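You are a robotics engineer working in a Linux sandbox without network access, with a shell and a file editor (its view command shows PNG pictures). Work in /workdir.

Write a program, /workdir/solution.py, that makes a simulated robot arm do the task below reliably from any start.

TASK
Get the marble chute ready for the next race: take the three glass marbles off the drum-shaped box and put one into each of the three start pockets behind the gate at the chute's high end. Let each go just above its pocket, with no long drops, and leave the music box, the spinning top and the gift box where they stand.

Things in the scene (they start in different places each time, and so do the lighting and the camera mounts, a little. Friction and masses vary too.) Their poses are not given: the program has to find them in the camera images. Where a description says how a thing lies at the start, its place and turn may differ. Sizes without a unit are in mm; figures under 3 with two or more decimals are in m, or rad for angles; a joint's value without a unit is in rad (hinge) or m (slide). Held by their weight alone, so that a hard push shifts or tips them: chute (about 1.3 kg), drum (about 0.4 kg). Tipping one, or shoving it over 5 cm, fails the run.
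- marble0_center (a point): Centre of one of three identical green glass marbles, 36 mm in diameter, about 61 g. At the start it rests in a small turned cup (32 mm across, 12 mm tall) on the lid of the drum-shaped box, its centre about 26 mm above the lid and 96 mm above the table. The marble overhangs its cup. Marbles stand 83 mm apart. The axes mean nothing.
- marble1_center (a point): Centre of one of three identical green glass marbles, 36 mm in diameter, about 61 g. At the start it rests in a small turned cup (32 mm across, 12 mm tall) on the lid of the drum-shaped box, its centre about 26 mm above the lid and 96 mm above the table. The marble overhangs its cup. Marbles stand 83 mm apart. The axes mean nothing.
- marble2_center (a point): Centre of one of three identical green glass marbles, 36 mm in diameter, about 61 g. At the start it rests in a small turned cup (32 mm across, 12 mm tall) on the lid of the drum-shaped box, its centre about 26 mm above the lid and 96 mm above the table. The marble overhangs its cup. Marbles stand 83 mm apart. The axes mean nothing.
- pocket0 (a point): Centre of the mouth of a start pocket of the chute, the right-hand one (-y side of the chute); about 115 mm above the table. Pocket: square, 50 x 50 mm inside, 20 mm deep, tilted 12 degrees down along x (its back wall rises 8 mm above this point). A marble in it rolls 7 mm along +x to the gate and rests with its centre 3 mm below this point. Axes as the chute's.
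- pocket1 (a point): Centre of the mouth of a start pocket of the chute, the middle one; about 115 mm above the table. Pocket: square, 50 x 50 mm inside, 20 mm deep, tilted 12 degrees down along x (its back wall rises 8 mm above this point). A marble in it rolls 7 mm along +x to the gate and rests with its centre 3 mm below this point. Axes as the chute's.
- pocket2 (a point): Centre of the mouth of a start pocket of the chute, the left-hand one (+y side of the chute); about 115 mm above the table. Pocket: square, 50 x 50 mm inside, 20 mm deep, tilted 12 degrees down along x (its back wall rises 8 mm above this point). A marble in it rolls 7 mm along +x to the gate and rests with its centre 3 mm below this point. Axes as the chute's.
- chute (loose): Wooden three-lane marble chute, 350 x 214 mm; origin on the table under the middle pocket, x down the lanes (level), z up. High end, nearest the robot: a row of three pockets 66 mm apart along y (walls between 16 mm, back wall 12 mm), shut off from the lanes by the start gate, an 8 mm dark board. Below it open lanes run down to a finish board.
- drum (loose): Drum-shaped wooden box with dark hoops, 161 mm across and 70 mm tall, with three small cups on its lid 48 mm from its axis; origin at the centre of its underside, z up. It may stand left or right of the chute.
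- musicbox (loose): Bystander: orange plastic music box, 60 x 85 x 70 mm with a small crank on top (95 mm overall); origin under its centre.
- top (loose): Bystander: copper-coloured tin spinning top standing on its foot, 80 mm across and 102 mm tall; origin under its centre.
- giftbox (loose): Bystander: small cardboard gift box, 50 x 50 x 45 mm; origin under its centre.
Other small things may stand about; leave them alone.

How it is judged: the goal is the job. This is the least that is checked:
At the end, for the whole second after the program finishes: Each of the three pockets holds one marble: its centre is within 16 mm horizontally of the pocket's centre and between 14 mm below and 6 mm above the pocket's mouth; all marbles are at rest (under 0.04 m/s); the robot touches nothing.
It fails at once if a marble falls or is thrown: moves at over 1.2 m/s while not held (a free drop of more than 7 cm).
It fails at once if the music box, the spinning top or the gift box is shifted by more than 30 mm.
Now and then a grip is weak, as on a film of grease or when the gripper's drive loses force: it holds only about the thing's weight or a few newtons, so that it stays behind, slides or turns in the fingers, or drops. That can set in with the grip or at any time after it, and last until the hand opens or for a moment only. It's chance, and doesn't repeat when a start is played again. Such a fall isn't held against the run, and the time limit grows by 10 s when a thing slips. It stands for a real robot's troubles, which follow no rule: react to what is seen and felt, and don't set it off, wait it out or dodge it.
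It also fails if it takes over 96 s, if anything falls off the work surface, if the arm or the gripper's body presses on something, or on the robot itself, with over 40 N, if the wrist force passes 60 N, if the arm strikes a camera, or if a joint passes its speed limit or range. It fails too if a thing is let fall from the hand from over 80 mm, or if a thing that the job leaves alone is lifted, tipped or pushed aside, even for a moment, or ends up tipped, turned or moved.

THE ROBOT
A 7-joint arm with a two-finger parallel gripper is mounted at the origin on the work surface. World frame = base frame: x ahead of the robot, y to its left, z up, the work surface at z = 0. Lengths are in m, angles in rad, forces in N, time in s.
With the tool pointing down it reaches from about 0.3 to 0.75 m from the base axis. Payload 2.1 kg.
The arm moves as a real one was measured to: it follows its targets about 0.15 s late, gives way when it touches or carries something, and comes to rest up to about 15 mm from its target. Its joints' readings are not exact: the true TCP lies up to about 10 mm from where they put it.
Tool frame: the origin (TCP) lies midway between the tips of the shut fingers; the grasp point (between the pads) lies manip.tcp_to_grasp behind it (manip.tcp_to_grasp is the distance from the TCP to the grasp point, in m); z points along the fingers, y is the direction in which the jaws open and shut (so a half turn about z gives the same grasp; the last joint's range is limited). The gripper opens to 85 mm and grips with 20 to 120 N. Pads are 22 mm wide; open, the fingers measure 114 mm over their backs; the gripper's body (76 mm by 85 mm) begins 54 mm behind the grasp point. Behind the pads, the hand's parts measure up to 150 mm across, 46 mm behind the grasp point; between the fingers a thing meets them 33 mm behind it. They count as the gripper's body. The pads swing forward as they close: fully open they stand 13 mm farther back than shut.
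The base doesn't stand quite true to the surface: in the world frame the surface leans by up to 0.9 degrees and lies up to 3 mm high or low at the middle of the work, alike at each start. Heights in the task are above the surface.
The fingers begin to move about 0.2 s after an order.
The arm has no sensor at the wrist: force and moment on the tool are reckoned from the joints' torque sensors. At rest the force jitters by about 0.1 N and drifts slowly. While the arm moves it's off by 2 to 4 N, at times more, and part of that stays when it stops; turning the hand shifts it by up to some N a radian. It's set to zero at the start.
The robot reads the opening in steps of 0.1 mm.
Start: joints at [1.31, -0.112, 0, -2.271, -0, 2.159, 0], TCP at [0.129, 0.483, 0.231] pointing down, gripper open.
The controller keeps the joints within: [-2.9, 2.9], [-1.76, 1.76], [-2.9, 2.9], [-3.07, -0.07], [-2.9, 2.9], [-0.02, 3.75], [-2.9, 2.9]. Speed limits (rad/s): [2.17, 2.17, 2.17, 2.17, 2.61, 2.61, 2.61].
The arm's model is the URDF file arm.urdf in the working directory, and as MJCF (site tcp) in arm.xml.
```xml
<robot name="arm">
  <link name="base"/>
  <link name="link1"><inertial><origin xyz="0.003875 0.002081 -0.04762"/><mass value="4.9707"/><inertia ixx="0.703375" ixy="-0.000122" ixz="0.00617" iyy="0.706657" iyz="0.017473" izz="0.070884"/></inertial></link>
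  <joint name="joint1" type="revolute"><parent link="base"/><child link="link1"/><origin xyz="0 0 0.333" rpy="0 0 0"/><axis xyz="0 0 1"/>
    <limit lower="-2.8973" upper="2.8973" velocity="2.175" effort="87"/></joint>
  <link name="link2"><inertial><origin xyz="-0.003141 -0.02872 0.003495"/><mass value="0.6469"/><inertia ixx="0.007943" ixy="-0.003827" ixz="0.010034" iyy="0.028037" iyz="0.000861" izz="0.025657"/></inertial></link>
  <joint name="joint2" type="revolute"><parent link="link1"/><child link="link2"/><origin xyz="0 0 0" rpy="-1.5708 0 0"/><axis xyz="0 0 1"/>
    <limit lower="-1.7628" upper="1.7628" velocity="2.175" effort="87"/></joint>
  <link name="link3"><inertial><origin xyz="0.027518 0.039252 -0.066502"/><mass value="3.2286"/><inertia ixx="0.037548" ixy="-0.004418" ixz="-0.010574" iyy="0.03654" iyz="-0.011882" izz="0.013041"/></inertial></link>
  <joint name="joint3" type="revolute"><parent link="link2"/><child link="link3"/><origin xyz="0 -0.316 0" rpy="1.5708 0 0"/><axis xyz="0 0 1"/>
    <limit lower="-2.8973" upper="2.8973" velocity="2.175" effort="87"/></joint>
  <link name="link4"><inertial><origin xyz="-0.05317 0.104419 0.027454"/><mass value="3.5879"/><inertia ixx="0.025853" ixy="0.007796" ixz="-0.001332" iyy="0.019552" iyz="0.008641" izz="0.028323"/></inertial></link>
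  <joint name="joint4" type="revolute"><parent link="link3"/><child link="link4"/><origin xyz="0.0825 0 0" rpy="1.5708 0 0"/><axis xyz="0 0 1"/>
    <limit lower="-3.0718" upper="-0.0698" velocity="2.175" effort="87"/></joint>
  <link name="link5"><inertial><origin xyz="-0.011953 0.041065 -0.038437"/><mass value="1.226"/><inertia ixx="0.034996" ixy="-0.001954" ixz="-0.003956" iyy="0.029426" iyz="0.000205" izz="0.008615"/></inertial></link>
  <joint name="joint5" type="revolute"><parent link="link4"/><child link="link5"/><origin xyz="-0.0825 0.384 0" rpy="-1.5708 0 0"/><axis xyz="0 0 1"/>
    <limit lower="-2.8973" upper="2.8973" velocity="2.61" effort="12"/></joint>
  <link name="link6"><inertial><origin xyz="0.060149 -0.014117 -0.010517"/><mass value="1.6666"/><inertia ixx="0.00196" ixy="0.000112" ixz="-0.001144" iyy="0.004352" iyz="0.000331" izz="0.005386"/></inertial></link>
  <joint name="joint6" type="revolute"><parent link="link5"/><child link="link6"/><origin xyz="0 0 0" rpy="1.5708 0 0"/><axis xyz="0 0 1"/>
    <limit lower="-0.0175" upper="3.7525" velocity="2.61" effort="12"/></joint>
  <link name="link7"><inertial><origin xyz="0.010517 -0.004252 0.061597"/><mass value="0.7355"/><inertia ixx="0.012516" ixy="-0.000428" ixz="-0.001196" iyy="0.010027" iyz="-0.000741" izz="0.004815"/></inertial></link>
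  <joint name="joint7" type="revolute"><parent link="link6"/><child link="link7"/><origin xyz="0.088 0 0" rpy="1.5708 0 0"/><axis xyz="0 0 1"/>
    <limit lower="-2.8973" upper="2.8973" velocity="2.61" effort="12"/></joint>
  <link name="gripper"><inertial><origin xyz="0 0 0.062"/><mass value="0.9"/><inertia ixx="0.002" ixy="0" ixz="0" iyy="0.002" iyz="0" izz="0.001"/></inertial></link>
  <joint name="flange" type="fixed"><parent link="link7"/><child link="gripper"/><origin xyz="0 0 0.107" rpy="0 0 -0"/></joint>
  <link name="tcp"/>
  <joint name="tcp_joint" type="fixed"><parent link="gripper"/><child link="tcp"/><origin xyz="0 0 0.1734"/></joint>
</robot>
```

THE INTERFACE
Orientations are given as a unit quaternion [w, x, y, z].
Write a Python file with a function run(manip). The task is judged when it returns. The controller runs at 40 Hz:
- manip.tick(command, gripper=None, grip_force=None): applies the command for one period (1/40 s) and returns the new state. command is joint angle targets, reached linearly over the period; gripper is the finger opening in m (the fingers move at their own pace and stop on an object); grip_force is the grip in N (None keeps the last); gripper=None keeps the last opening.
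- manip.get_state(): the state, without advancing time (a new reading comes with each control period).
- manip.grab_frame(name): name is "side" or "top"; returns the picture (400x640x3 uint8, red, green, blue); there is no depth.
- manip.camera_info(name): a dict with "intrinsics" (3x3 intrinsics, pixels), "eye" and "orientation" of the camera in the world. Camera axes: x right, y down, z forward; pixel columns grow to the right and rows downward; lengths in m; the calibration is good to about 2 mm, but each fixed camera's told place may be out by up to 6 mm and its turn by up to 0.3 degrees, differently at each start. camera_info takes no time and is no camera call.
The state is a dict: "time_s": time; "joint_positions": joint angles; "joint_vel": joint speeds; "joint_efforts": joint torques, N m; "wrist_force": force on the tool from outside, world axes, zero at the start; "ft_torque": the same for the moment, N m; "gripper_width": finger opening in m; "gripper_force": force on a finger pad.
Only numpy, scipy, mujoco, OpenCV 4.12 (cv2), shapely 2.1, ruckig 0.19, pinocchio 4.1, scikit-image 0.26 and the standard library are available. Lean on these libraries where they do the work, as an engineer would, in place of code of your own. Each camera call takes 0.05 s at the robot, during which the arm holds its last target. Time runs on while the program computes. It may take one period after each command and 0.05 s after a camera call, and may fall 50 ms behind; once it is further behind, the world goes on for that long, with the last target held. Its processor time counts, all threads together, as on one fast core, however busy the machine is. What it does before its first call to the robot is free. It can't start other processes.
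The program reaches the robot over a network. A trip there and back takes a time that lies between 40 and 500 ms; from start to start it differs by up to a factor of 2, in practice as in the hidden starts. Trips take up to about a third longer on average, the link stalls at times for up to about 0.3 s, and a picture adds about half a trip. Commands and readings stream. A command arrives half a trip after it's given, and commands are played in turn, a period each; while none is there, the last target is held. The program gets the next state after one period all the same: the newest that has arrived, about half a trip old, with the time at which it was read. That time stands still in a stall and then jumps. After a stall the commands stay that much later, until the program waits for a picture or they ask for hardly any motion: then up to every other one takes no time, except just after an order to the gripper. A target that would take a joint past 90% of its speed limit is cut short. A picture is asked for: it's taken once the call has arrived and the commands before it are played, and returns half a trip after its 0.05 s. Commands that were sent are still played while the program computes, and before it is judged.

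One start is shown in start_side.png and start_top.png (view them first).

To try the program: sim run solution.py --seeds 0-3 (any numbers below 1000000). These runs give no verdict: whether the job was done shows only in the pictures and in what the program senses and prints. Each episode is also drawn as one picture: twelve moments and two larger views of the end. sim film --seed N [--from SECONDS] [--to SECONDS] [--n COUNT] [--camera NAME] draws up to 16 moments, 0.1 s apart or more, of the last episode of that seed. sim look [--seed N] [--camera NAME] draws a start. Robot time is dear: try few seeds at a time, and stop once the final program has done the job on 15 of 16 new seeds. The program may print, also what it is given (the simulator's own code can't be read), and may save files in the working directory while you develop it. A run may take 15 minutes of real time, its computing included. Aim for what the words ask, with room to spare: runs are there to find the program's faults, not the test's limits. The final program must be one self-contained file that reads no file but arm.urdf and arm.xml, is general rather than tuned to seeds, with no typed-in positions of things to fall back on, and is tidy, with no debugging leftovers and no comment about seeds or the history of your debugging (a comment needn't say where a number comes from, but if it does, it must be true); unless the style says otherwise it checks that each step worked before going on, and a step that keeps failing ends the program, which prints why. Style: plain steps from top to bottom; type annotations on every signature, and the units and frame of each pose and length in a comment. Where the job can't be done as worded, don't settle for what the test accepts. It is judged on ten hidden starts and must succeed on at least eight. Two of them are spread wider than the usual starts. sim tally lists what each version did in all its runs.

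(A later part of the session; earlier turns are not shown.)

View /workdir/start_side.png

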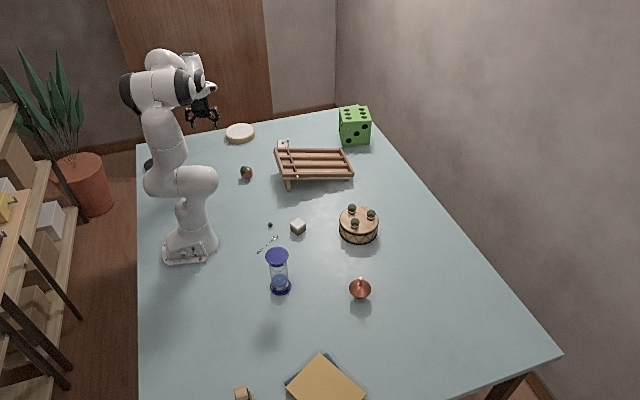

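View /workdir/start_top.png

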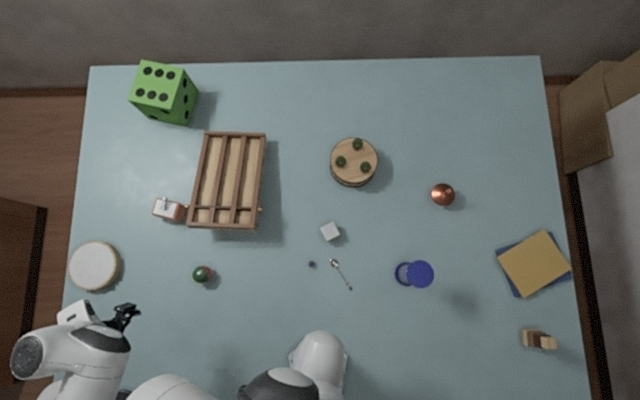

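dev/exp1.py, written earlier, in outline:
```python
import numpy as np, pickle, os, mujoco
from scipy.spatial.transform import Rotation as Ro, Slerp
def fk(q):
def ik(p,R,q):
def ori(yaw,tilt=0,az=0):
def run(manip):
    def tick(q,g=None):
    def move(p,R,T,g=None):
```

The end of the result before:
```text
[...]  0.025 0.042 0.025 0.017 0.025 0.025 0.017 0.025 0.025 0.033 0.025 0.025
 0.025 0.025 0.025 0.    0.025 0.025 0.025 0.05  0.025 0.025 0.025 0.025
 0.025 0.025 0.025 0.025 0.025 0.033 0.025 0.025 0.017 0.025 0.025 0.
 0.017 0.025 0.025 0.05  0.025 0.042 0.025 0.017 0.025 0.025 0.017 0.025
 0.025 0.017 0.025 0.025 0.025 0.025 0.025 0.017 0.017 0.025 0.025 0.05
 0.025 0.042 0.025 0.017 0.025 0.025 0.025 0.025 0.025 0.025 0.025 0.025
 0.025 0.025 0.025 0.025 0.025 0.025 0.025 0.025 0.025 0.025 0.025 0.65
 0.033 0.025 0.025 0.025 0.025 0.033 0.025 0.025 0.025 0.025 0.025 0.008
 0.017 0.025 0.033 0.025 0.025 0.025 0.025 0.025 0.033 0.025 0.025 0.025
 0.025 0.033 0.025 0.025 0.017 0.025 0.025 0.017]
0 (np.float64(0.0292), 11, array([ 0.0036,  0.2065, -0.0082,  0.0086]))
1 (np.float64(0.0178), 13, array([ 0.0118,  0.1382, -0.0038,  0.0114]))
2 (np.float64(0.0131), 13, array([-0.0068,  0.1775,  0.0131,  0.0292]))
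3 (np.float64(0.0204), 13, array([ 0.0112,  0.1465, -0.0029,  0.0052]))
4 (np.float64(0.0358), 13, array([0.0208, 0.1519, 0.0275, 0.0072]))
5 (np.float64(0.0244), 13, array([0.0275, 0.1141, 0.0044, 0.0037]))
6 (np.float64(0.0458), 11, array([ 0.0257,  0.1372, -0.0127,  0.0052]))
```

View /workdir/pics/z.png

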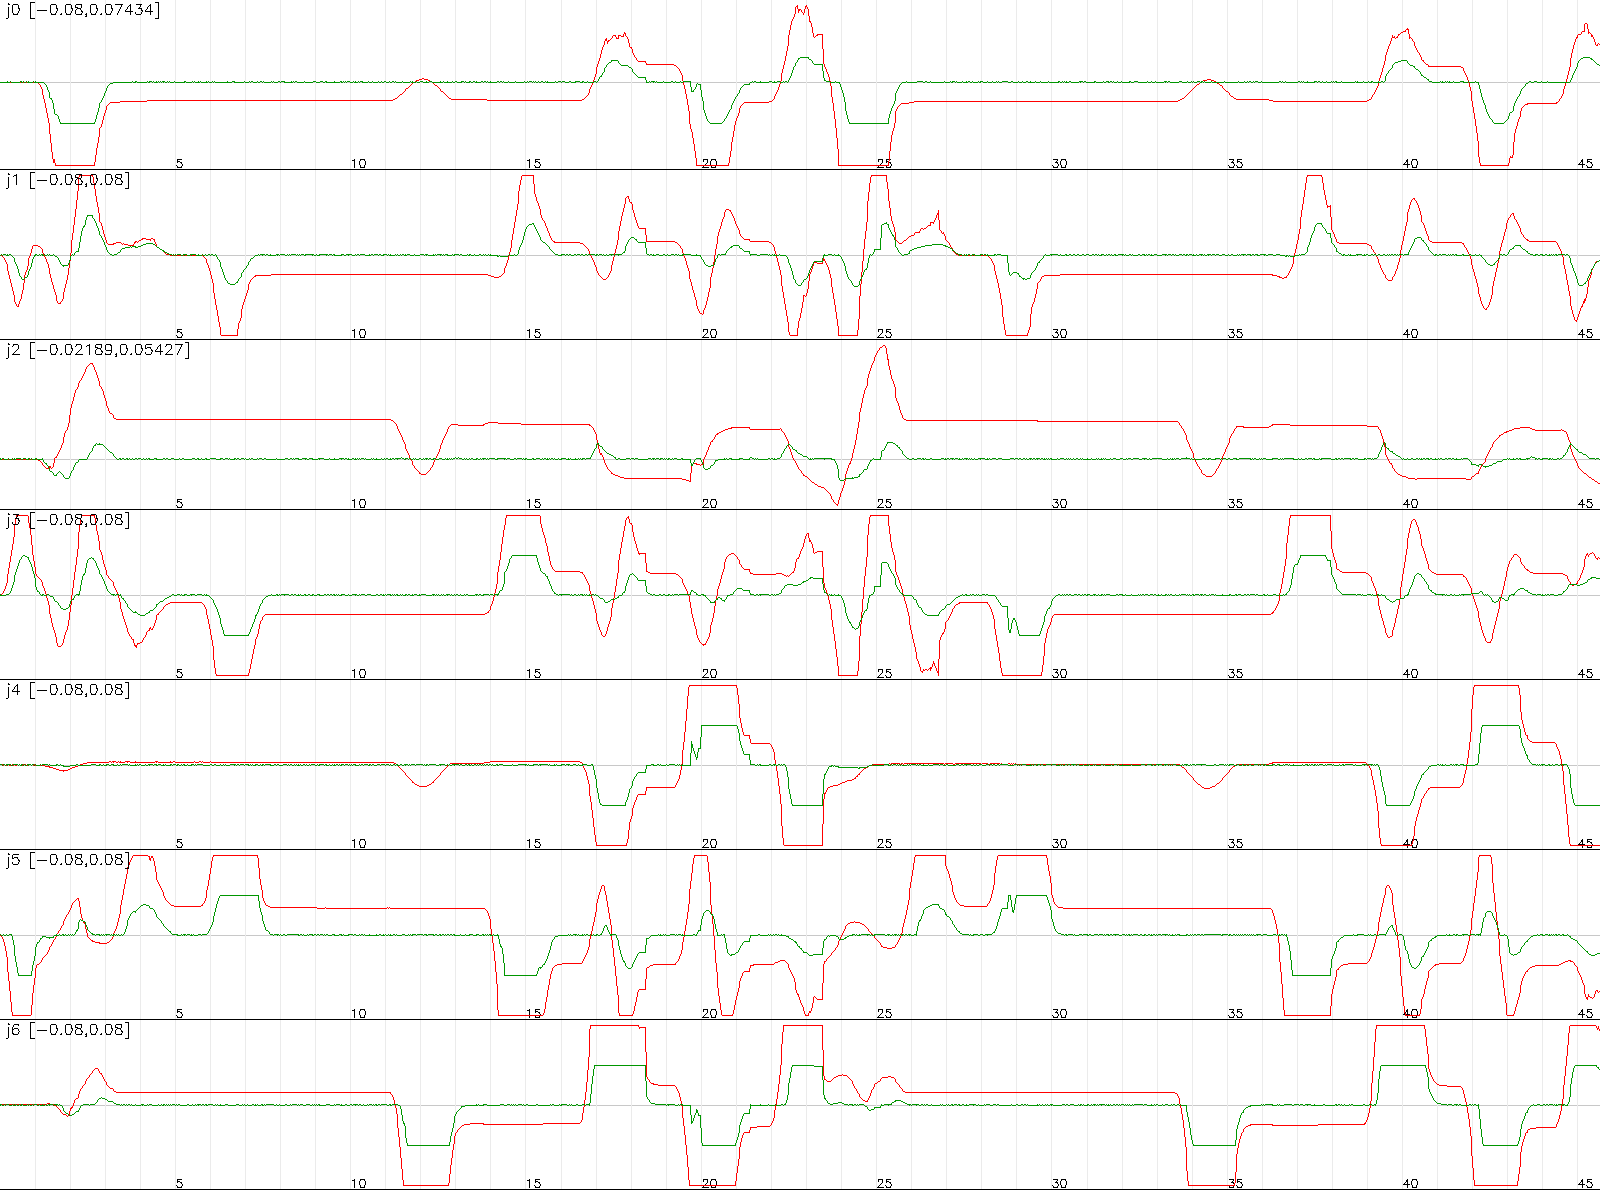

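```bash
cd /workdir; cat > dev/a2.py <<'E'
import sys;sys.path.insert(0,'dev')
from exp1 import *
np.set_printoptions(precision=2,suppress=True,linewidth=160)
d=pickle.load(open('data/e1_254116.pkl','rb'))
L=d['log'];idx=[i for i,l in enumerate(L) if any(l[1] is s['state'] for s in d['shots'])]
for kx,kr in((400,15),(750,15)):
  print(kx)
  for i in idx:
    c,s=L[i];q=s['joint_positions'];fk(q);J=np.zeros((6,7));mujoco.mj_jacSite(M,D,J[:3],J[3:],0)
    Jf=np.zeros((6,7));mujoco.mj_jacBody(M,D,Jf[:3],Jf[3:],8)
    D.qvel[:]=0;mujoco.mj_forward(M,D)
    K=lambda J:J.T@np.diag([kx]*3+[kr]*3)@J+np.diag([40,30,50,25,35,25,10])
    print(K(Jf)@(c-q),K(J)@(c-q),s['joint_efforts']-D.qfrc_bias)
E
python dev/a2.py
```

```text
400
[-0.83 -0.14  0.84  0.13  0.28  1.06  0.32] [-0.67 -0.4   1.01  0.85  0.35  1.56  0.32] [ 0.78  0.03  2.55 -0.25  0.85  0.73  0.26]
[-0.85 -1.94  0.8   0.11  0.3   1.26  0.33] [-0.86 -2.64  0.79  1.27  0.3   1.69  0.33] [ 0.6  -1.19  2.18 -1.05 -0.05  0.8   0.22]
[-0.85 -1.93  0.8   0.11  0.3   1.26  0.33] [-0.86 -2.63  0.79  1.27  0.3   1.69  0.33] [ 0.66 -1.23  2.24 -1.02 -0.07  0.8   0.23]
[-0.52 -1.91  0.94  0.08 -0.19  1.24 -0.45] [-0.58 -2.59  0.89  1.22 -0.19  1.65 -0.45] [-1.93 -2.82 -0.46  0.7  -0.06  1.55 -0.42]
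[-0.64  0.47  0.9   0.88  0.01 -0.8  -0.41] [-0.5   0.39  1.04  0.58  0.01 -0.89 -0.41] [-1.53 -0.25  0.06  2.52 -0.05 -0.12 -0.34]
[ 0.87  0.4  -0.32  0.92 -1.07 -0.84  0.28] [-0.1  -0.24 -1.32  1.2  -1.44 -0.97  0.28] [ 2.18  0.03  1.11  1.07 -0.55 -0.69  0.26]
[-0.68  0.44  0.85  0.86  1.03 -0.91 -0.37] [ 0.29 -0.19  1.87  1.08  1.43 -1.1  -0.37] [ 0.96  1.46  2.58 -0.04  1.21 -1.64 -0.47]
[-1.06 -0.15  0.61  0.13  0.17  1.06  0.32] [-0.96 -0.41  0.71  0.84  0.18  1.55  0.32] [ 1.98  1.17  3.74 -2.25  0.93 -0.41  0.04]
[-1.   -1.94  0.64  0.12  0.24  1.26  0.32] [-1.07 -2.64  0.57  1.28  0.25  1.7   0.32] [ 1.77  0.49  3.34 -4.05 -0.52 -0.48 -0.05]
[-1.   -1.94  0.64  0.11  0.24  1.26  0.32] [-1.07 -2.64  0.57  1.28  0.25  1.69  0.32] [ 1.71  0.62  3.29 -4.22 -0.52 -0.57 -0.06]
[-0.69 -1.91  0.76  0.09 -0.19  1.23 -0.45] [-0.81 -2.59  0.65  1.22 -0.18  1.65 -0.45] [-0.82 -1.47  0.62 -1.51 -0.26  0.58 -0.46]
[-0.88  0.41  0.66  0.87 -0.03 -0.8  -0.41] [-0.76  0.35  0.77  0.56 -0.08 -0.9  -0.41] [-1.45  0.72  0.13  1.   -0.13 -0.87 -0.42]
[ 0.61  0.36 -0.52  0.9  -1.07 -0.84  0.29] [-0.34 -0.26 -1.51  1.16 -1.47 -1.    0.29] [ 3.2   1.03  2.21 -0.44  0.   -1.19  0.08]
[-0.94  0.47  0.64  0.87  1.04 -0.91 -0.37] [ 0.06 -0.17  1.68  1.11  1.41 -1.08 -0.37] [ 1.9   0.61  3.59 -1.01  1.1  -3.11 -0.78]
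750
[-0.75  0.02  0.92  0.12  0.28  1.08  0.32] [-0.44 -0.47  1.24  1.47  0.43  2.01  0.32] [ 0.78  0.03  2.55 -0.25  0.85  0.73  0.26]
[-0.81 -2.75  0.84  0.26  0.29  1.42  0.33] [-0.83 -4.06  0.82  2.45  0.3   2.22  0.33] [ 0.6  -1.19  2.18 -1.05 -0.05  0.8   0.22]
[-0.81 -2.74  0.84  0.26  0.29  1.41  0.33] [-0.83 -4.05  0.82  2.44  0.3   2.22  0.33] [ 0.66 -1.23  2.24 -1.02 -0.07  0.8   0.23]
[-0.58 -2.7   0.88  0.22 -0.18  1.38 -0.45] [-0.69 -3.98  0.78  2.35 -0.17  2.16 -0.45] [-1.93 -2.82 -0.46  0.7  -0.06  1.55 -0.42]
[-0.77  0.32  0.77  1.38  0.   -0.63 -0.41] [-0.51  0.18  1.03  0.81  0.01 -0.81 -0.41] [-1.53 -0.25  0.06  2.52 -0.05 -0.12 -0.34]
[ 1.16  0.3  -0.04  1.37 -1.08 -0.66  0.28] [-0.65 -0.91 -1.91  1.9  -1.76 -0.91  0.28] [ 2.18  0.03  1.11  1.07 -0.55 -0.69  0.26]
[-0.77  0.38  0.77  1.25  1.05 -0.76 -0.37] [ 1.06 -0.8   2.68  1.67  1.8  -1.13 -0.37] [ 0.96  1.46  2.58 -0.04  1.21 -1.64 -0.47]
[-1.16  0.    0.52  0.12  0.17  1.08  0.32] [-0.97 -0.48  0.7   1.46  0.18  2.01  0.32] [ 1.98  1.17  3.74 -2.25  0.93 -0.41  0.04]
[-1.07 -2.76  0.57  0.27  0.26  1.42  0.32] [-1.2  -4.07  0.44  2.46  0.27  2.23  0.32] [ 1.77  0.49  3.34 -4.05 -0.52 -0.48 -0.05]
[-1.07 -2.75  0.57  0.27  0.26  1.42  0.32] [-1.2  -4.06  0.44  2.45  0.27  2.22  0.32] [ 1.71  0.62  3.29 -4.22 -0.52 -0.57 -0.06]
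[-0.87 -2.71  0.58  0.23 -0.16  1.38 -0.45] [-1.1  -3.98  0.37  2.35 -0.14  2.16 -0.45] [-0.82 -1.47  0.62 -1.51 -0.26  0.58 -0.46]
[-1.19  0.24  0.35  1.37 -0.05 -0.63 -0.41] [-0.97  0.13  0.55  0.78 -0.15 -0.83 -0.41] [-1.45  0.72  0.13  1.   -0.13 -0.87 -0.42]
[ 0.73  0.24 -0.4   1.35 -1.09 -0.68  0.29] [-1.05 -0.93 -2.25  1.84 -1.84 -0.99  0.29] [ 3.2   1.03  2.21 -0.44  0.   -1.19  0.08]
[-1.2   0.42  0.39  1.27  1.05 -0.74 -0.37] [ 0.68 -0.79  2.33  1.72  1.73 -1.07 -0.37] [ 1.9   0.61  3.59 -1.01  1.1  -3.11 -0.78]
```

```bash
cd /workdir; cat > dev/per.py <<'E'
import itertools,pickle,time,cv2,numpy as np
from scipy.optimize import minimize,least_squares
from scipy.ndimage import map_coordinates
from scipy.spatial.transform import Rotation
from skimage.feature import peak_local_max
np.set_printoptions(precision=2,suppress=True,linewidth=170)
class Camera:
    def __init__(s,info):
        s.K=np.array(info['intrinsics']);s.eye=np.array(info['eye']);s.R=Rotation.from_quat(info['orientation'],scalar_first=True).as_matrix()
    def project(s,P):
        u=(P-s.eye)@s.R@s.K.T;return u[...,:2]/u[...,2:]
    def ray(s,u):
        d=s.R@np.linalg.solve(s.K,[u[0],u[1],1.]);return d/np.linalg.norm(d)
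    def at_height(s,u,z):
        d=s.ray(u);return s.eye+d*(z-s.eye[2])/d[2]
    def scale(s,P): return s.K[0,0]/((P-s.eye)@s.R[:,2])
def tri(cams,us):
    A=[np.eye(3)-np.outer(c.ray(u),c.ray(u)) for c,u in zip(cams,us)]
    P=np.linalg.solve(sum(A),sum(a@c.eye for a,c in zip(A,cams)))
    n=np.cross(cams[0].ray(us[0]),cams[1].ray(us[1]));return P,(cams[0].eye-cams[1].eye)@n/np.linalg.norm(n)
def green(im):
    r,g,b=cv2.split(cv2.GaussianBlur(im,(0,0),1.0));return (g-.4*r-.6*b)/(g+10)
def disc(im,r):
    k=int(r)+1;y,x=np.mgrid[-k:k+1,-k:k+1];w=np.clip(r+.5-np.hypot(x,y),0,1);return cv2.filter2D(im,-1,w/w.sum())
def marble_score(im,r):
    g=green(im);a=disc(g,.8*r);o=(disc(g,2*r)*4-disc(g,1.4*r)*1.96)/2.04
    return a-o
def refine_marble(cam,im,u,z):
    P=cam.at_height(u,z);d=cam.ray(u);a=np.cross(d,[1,0,0]);a/=np.linalg.norm(a);b=np.cross(d,a)
    t=np.linspace(0,2*np.pi,40,endpoint=False);ring=np.outer(np.cos(t),a)+np.outer(np.sin(t),b)
    ring=ring[ring[:,2]>-.4];px=1/cam.scale(P)
    inner=cam.project(P+ring*(.018-.8*px))-u;outer=cam.project(P+ring*(.018+.8*px))-u
    f=np.sqrt(im[...,0])
    def cost(v):
        s=lambda o:map_coordinates(f,(o+v).T[::-1],order=1)
        return -np.mean(np.tanh((s(outer)-s(inner))/3))
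    r=minimize(cost,u,method='Nelder-Mead',options=dict(initial_simplex=u+np.array([[0,0],[.7,0],[0,.7]]),xatol=.02,fatol=1e-3))
    return r.x,-r.fun
def find_marbles(top,side,it,iside):
    sc=marble_score(it,5.5);pk=peak_local_max(sc,min_distance=4,threshold_abs=.04,num_peaks=25)[:,::-1].astype(float)
    P=[top.at_height(u,.096) for u in pk];val=[sc[int(v),int(u)] for u,v in pk]
    best=max(itertools.combinations(range(len(P)),3),key=lambda c:min(val[i] for i in c)-10*max(abs(np.linalg.norm(P[i]-P[j])-.083) for i,j in itertools.combinations(c,2)))
    print(' vals',np.array([val[i] for i in best]),np.array([v for i,v in enumerate(val) if i not in best][:4]))
    ut=[refine_marble(top,it,pk[i],.096) for i in best]
    g=np.array([side.project(top.at_height(u,.096)) for u,_ in ut]);ss=marble_score(iside,4.3)
    sh=max(itertools.product(np.arange(-7,7.1,.5),repeat=2),key=lambda s:map_coordinates(ss,(g+s).T[::-1],order=1).sum())
    us=[refine_marble(side,iside,u+sh,.096) for u in g]
    print(' side',map_coordinates(ss,(g+sh).T[::-1],order=1),sh,np.array([s for _,s in ut+us]))
    return [(a[0],b[0]) for a,b in zip(ut,us)]
FACES=[(0,-1,[0,1,3,2]),(0,1,[4,5,7,6]),(1,-1,[0,1,5,4]),(1,1,[2,3,7,6]),(2,1,[1,3,7,5])]
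def boxes(G):
    L,fh,bt,gh,ft=G
    B=[(0,(-.037,L),(-.107,.107),(-.02-bt,-.02)),(2,(.025,.033),(-.091,.091),(-.02,gh))]
    B+=[(1,(-.037,L),(y-.008,y+.008),(-.02,0)) for y in(-.099,-.033,.033,.099)]
    B+=[(1,(-.037,-.025),(-.107,.107),(-.02,0)),(1,(L-ft,L),(-.107,.107),(-.02,fh))]
    return B
G0=np.array([.315,.008,.01,0,.012])
def chute_frame(p):
    return Rotation.from_euler('ZY',[p[2],np.radians(12)]).as_matrix(),np.array([p[0],p[1],p[3] if len(p)>3 else .115])
def render(cam,p,G,o,size,S=4):
    R,t=chute_frame(p);eye=(cam.eye-t)@R;polys=[]
    for k,(m,*ext) in enumerate(boxes(G)):
        C=np.array(list(itertools.product(*ext)));U=np.round((((cam.project(C@R.T+t)-o)+.5)*S-.5)*16).astype(np.int32)
        for f,(ax,sg,ix) in enumerate(FACES):
            if sg*(eye[ax]-C[ix[0],ax])>0:
                outer=(ax==1 and abs(C[ix[0],1])>.1) or (ax==0 and C[ix[0],0]<-.03)
                polys.append(((0 if m==0 else 3 if ax==2 else 2 if outer else 1,k),1+3*m+ax,U[ix]))
    lab=np.zeros((size[1]*S,size[0]*S),np.uint8)
    for _,l,U in sorted(polys,key=lambda a:a[0]):cv2.fillConvexPoly(lab,U,l,8,4)
    return lab
def chute_cost(cam,im,p0,G,blur):
    R,t=chute_frame(p0);C=np.array(list(itertools.product((-.06,.34),(-.13,.13),(-.035,.01))));U=cam.project(C@R.T+t)
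    o=np.maximum(U.min(0).astype(int),0);e=np.minimum(U.max(0).astype(int),[640,400]);size=e-o
    mask=cv2.fillConvexPoly(np.zeros(size[::-1],np.uint8),cv2.convexHull((U-o).astype(np.int32)),1)>0
    l=np.log(im[o[1]:e[1],o[0]:e[0]][mask]+5);Y=np.c_[l[:,1]*.35,l[:,0]-l[:,1],l[:,1]-l[:,2]]
    def res(p,G=G,show=False):
        lab=render(cam,p,G,o,size)
        A=np.stack([cv2.GaussianBlur(cv2.resize(cv2.compare(lab,k,cv2.CMP_EQ),tuple(size),interpolation=cv2.INTER_AREA).astype(np.float32),(0,0),blur)[mask] for k in range(10)],1).astype(float)/255
        c=np.linalg.solve(A.T@A+1e-3*np.eye(10),A.T@Y)
        if show:
            out=im[o[1]:e[1],o[0]:e[0]].copy();y=A@c;g=y[:,0]/.35;out[mask]=np.exp(np.c_[g+y[:,1],g,g-y[:,2]])-5;return np.hstack([im[o[1]:e[1],o[0]:e[0]],out])
        return (A@c-Y).ravel()
    res.var=Y.var(0).sum()/3
    return res
def gn(f,x,h,n):
    x=np.array(x,float)
    for _ in range(n):
        r=f(x);J=np.stack([(f(x+d)-f(x-d))/2 for d in np.diag(h)],1);w=1/np.sqrt(1+(r/.06)**2)
        s=np.linalg.lstsq(J*w[:,None],-r*w,rcond=None)[0];x+=s*h
        if abs(s).max()<.1:break
    return x
def coarse_chute(top,im):
    s=.006;X,Y=np.meshgrid(np.arange(.1,1.15,s),np.arange(-.8,.8,s),indexing='ij')
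    U=top.project(np.dstack([X,Y,np.full_like(X,.085)])).astype(np.float32)
    w=cv2.remap(((im[...,0]>1.12*im[...,2])&(im[...,0]>im[...,1])).astype(np.float32),U,None,cv2.INTER_LINEAR)
    a,b=np.meshgrid(*[np.arange(-42,43)*s]*2,indexing='ij');best=(-1,)
    for yaw in np.radians(np.arange(-88,90,4)):
        d=np.maximum(abs(a*np.cos(yaw)+b*np.sin(yaw))-.175,abs(b*np.cos(yaw)-a*np.sin(yaw))-.107)
        i=d<0;o=(d>.005)&(d<.035);r=cv2.filter2D(w,-1,(i/i.sum()-o/o.sum()).astype(np.float32),borderType=cv2.BORDER_CONSTANT)
        k=np.unravel_index(r.argmax(),r.shape)
        if r[k]>best[0]:best=(r[k],np.array([X[k]-.138*np.cos(yaw),Y[k]-.138*np.sin(yaw),yaw]))
    return best
def load(k):
    d=pickle.load(open(f'data/s{k}.pkl','rb'));return Camera(d['top_info']),Camera(d['side_info']),d['top'][0].astype(np.float32),d['side'][0].astype(np.float32)
if __name__=='__main__':
  tiles=[];allp=[];fits=[]
  for k in range(12):
    top,side,it,iside=load(k);print(k)
    m=find_marbles(top,side,it,iside);T=[tri((top,side),u) for u in m];P=np.array([t[0] for t in T])
    print(' ',P.ravel()*1e3,np.array([t[1] for t in T])*1e3,np.linalg.norm(P-np.roll(P,1,0),axis=1)*1e3)
    t0=time.process_time();sc,p0=coarse_chute(top,it);t1=time.process_time();ps=[];p=p0
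    for c,im in((top,it),(side,iside)):
        f=chute_cost(c,im,p,G0,2.);p=gn(f,p,[.002,.002,.01],8)
        f=chute_cost(c,im,p,G0,.8);p=gn(f,p,[.001,.001,.005],8);ps.append(p);fits.append((k,len(ps)-1,p))
        tl=f(p,show=True);z=np.zeros((130,270,3));z[:tl.shape[0],:tl.shape[1]]=tl[:130,:270];tiles.append(z)
    C,e=tri((top,side),[c.project(chute_frame(p)[1]) for c,p in zip((top,side),ps)])
    print('  chute',round(sc,2),p0*1e3,ps[0]*1e3,ps[1]*1e3,C*1e3,round(e*1e3,1),t1-t0,time.process_time()-t1)
    allp+=[P.mean(0)-[0,0,.096],C-[0,0,.115]]
  pickle.dump(fits,open('data/fits.pkl','wb'))
  allp=np.array(allp);A=np.c_[allp[:,:2]-[.5,0],np.ones(24)];x=np.linalg.lstsq(A,allp[:,2],rcond=None)[0];print(x*1e3,((A@x-allp[:,2])*1e3).reshape(-1,2).T)
  cv2.imwrite('pics/z.png',cv2.resize(np.vstack([np.hstack(tiles[i:i+4]) for i in range(0,24,4)]).clip(0,255).astype(np.uint8),None,fx=1.8,fy=1.8,interpolation=cv2.INTER_CUBIC)[:,:,::-1])
E
OMP_NUM_THREADS=1 OPENBLAS_NUM_THREADS=1 python dev/per.py
```

View /workdir/pics/z.png

```text
0
 vals [0.14 0.14 0.14] [0.18 0.12 0.12 0.11]
 side [0.08 0.08 0.07] (np.float64(-2.0), np.float64(0.5)) [0.68 0.61 0.62 0.76 0.89 0.9 ]
  [530.81 318.31  90.52 609.25 345.1   94.11 546.89 400.97  94.32] [9.27 9.32 9.96] [84.29 82.97 83.73]
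  chute 0.92 [ 577.02 -273.31 -209.44] [ 592.02 -273.06 -243.11] [ 587.73 -281.72 -257.48] [ 593.   -274.56  106.72] 3.0 0.13823633899999999 1.164529779
1
 vals [0.15 0.15 0.14] [0.15 0.11 0.11 0.11]
 side [0.14 0.14 0.14] (np.float64(3.0), np.float64(3.5)) [0.66 0.63 0.72 0.8  0.83 0.88]
  [ 407.56 -179.71   76.61  490.71 -189.56   74.53  458.53 -112.62   75.89] [-6.06 -7.25 -6.29] [84.26 83.76 83.42]
  chute 0.92 [397.02 251.31 209.44] [408.97 253.66 222.08] [407.98 259.02 210.81] [407.42 252.43 120.06] 1.5 0.2228716930000001 0.9735778600000002
2
 vals [0.17 0.17 0.17] [0.15 0.12 0.11 0.11]
 side [0.1 0.1 0.1] (np.float64(-0.5), np.float64(-0.5)) [0.52 0.48 0.44 0.74 0.6  0.62]
  [508.11 281.59 100.72 518.33 200.67  98.42 583.83 249.39 100.07] [0.97 0.52 1.09] [82.29 81.6  81.64]
  chute 0.92 [ 565.02  -99.31 -209.44] [ 585.73 -104.22 -209.54] [ 587.09 -109.   -219.56] [ 588.09 -104.58  110.33] -1.7 0.198439971 1.1721137060000002
3
 vals [0.12 0.11 0.11] [0.18 0.12 0.11 0.11]
 side [0.1  0.1  0.09] (np.float64(1.0), np.float64(0.5)) [0.6  0.61 0.63 0.82 0.83 0.84]
  [ 672.   -222.6    95.1   589.25 -225.     94.21  627.75 -152.76   95.28] [-2.77 -3.05 -2.11] [82.68 82.8  81.87]
  chute 0.92 [ 425.34  167.21 -139.63] [ 431.24  161.23 -110.  ] [ 432.77  169.82 -118.03] [430.1  159.9  123.07] -0.4 0.1272235850000003 0.8699044709999999
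4
 vals [0.11 0.11 0.11] [0.18 0.13 0.13 0.13]
 side [0.09 0.09 0.09] (np.float64(1.0), np.float64(1.5)) [0.72 0.74 0.71 0.87 0.88 0.9 ]
  [ 466.98 -231.1    88.15  448.04 -150.3    89.18  527.01 -174.82   87.19] [-1.51 -1.71 -2.  ] [82.29 83.   82.71]
  chute 0.89 [418. 292.   0.] [430.85 286.59  43.14] [429.99 282.27  25.14] [431.36 287.75 110.92] 0.2 0.2061217320000006 1.0777200049999998
5
 vals [0.1  0.1  0.09] [0.18 0.13 0.12 0.12]
 side [0.05 0.04 0.04] (np.float64(-0.5), np.float64(-1.0)) [0.7  0.67 0.69 0.8  0.85 0.83]
  [515.85 232.   102.18 543.93 309.53 103.09 596.66 246.49 102.6 ] [1.2  0.02 0.22] [82.1  82.46 82.19]
  chute 0.91 [ 517.02 -135.31 -209.44] [ 529.93 -140.73 -203.14] [ 532.5  -135.84 -211.79] [ 529.72 -140.32  119.72] -1.9 0.20986088999999986 1.1906483010000004
6
 vals [0.14 0.13 0.13] [0.19 0.12 0.12 0.12]
 side [0.08 0.08 0.07] (np.float64(-0.5), np.float64(0.5)) [0.7  0.7  0.62 0.85 0.84 0.82]
  [ 510.07 -338.44   93.14  512.74 -255.8    94.46  582.5  -299.9    93.21] [2.63 1.69 0.74] [82.04 82.7  82.54]
  chute 0.9 [ 421.02  206.69 -209.44] [ 429.2   198.57 -133.2 ] [ 426.86  207.48 -154.4 ] [426.04 196.89 123.41] 3.3 0.18481360000000002 1.0358895090000004
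7
 vals [0.11 0.11 0.11] [0.12 0.11 0.11 0.1 ]
 side [0.1  0.09 0.08] (np.float64(1.5), np.float64(-1.0)) [0.51 0.42 0.44 0.59 0.68 0.66]
  [478.03 319.96  99.58 547.57 366.23 101.8  551.39 281.82 102.03] [-8.16 -8.11 -8.9 ] [82.72 83.56 84.5 ]
  chute 0.92 [ 502.34 -136.37  -69.81] [ 516.17 -138.65  -61.08] [ 521.57 -138.72  -65.38] [ 518.78 -139.06  115.15] -5.2 0.14490494200000015 0.7143887969999998
8
 vals [0.12 0.12 0.12] [0.19 0.12 0.11 0.1 ]
 side [0.06 0.06 0.07] (np.float64(-3.0), np.float64(0.5)) [0.68 0.64 0.69 0.82 0.8  0.79]
  [ 463.41  -89.76   95.92  544.14 -105.14   95.52  491.57 -167.19   94.41] [12.72 11.99 12.94] [82.4  82.18 81.33]
  chute 0.91 [490.34 240.37  69.81] [496.17 230.96 134.52] [482.54 238.58 126.34] [487.24 229.4  123.04] 14.0 0.18990882800000009 0.8687666829999987
9
 vals [0.14 0.14 0.14] [0.19 0.11 0.11 0.11]
 side [0.07 0.06 0.07] (np.float64(0.0), np.float64(1.5)) [0.73 0.68 0.68 0.8  0.81 0.8 ]
  [523.33 231.43  84.71 556.6  307.52  85.28 606.85 241.5   84.04] [1.73 2.09 2.7 ] [84.13 83.04 82.97]
  chute 0.93 [437.34 -63.21 139.63] [442.59 -62.87 145.03] [433.25 -76.22 137.47] [440.77 -62.93 101.82] 7.7 0.19953060100000108 1.238247909
10
 vals [0.14 0.14 0.13] [0.17 0.13 0.13 0.12]
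 side [0.07 0.07 0.06] (np.float64(1.5), np.float64(-1.5)) [0.75 0.76 0.67 0.85 0.75 0.79]
  [515.71 147.3  101.27 517.28 229.38 103.45 587.81 187.2  100.45] [-7.3  -7.82 -7.63] [82.41 82.13 82.24]
  chute 0.92 [ 553.02 -249.31 -209.44] [ 567.69 -250.69 -234.41] [ 578.01 -255.04 -237.55] [ 574.19 -252.33  110.9 ] -10.3 0.1783790439999997 0.852827915999999
11
 vals [0.09 0.08 0.08] [0.12 0.11 0.1  0.1 ]
 side [0.04 0.04 0.03] (np.float64(-1.5), np.float64(-2.0)) [0.61 0.67 0.63 0.66 0.72 0.69]
  [427.95 161.95 110.92 417.74  81.87 108.39 492.88 112.76 108.75] [3.86 4.3  2.82] [81.49 80.77 81.24]
  chute 0.92 [ 611.34 -162.79 -139.63] [ 626.11 -162.31 -178.87] [ 627.91 -154.93 -185.73] [ 624.26 -161.57  122.25] -0.8 0.14097881900000075 0.5535877029999998
[ 8.53 15.4  -0.83] [[  8.18  16.61  -0.5   -1.67   3.98  -2.96  -2.72  -0.78  -1.97  15.03  -3.31 -12.82]
 [  4.01  -2.79   2.98  -7.04   7.09  -7.46  -6.84  -2.96  -5.45  10.88   0.02  -9.51]]
```

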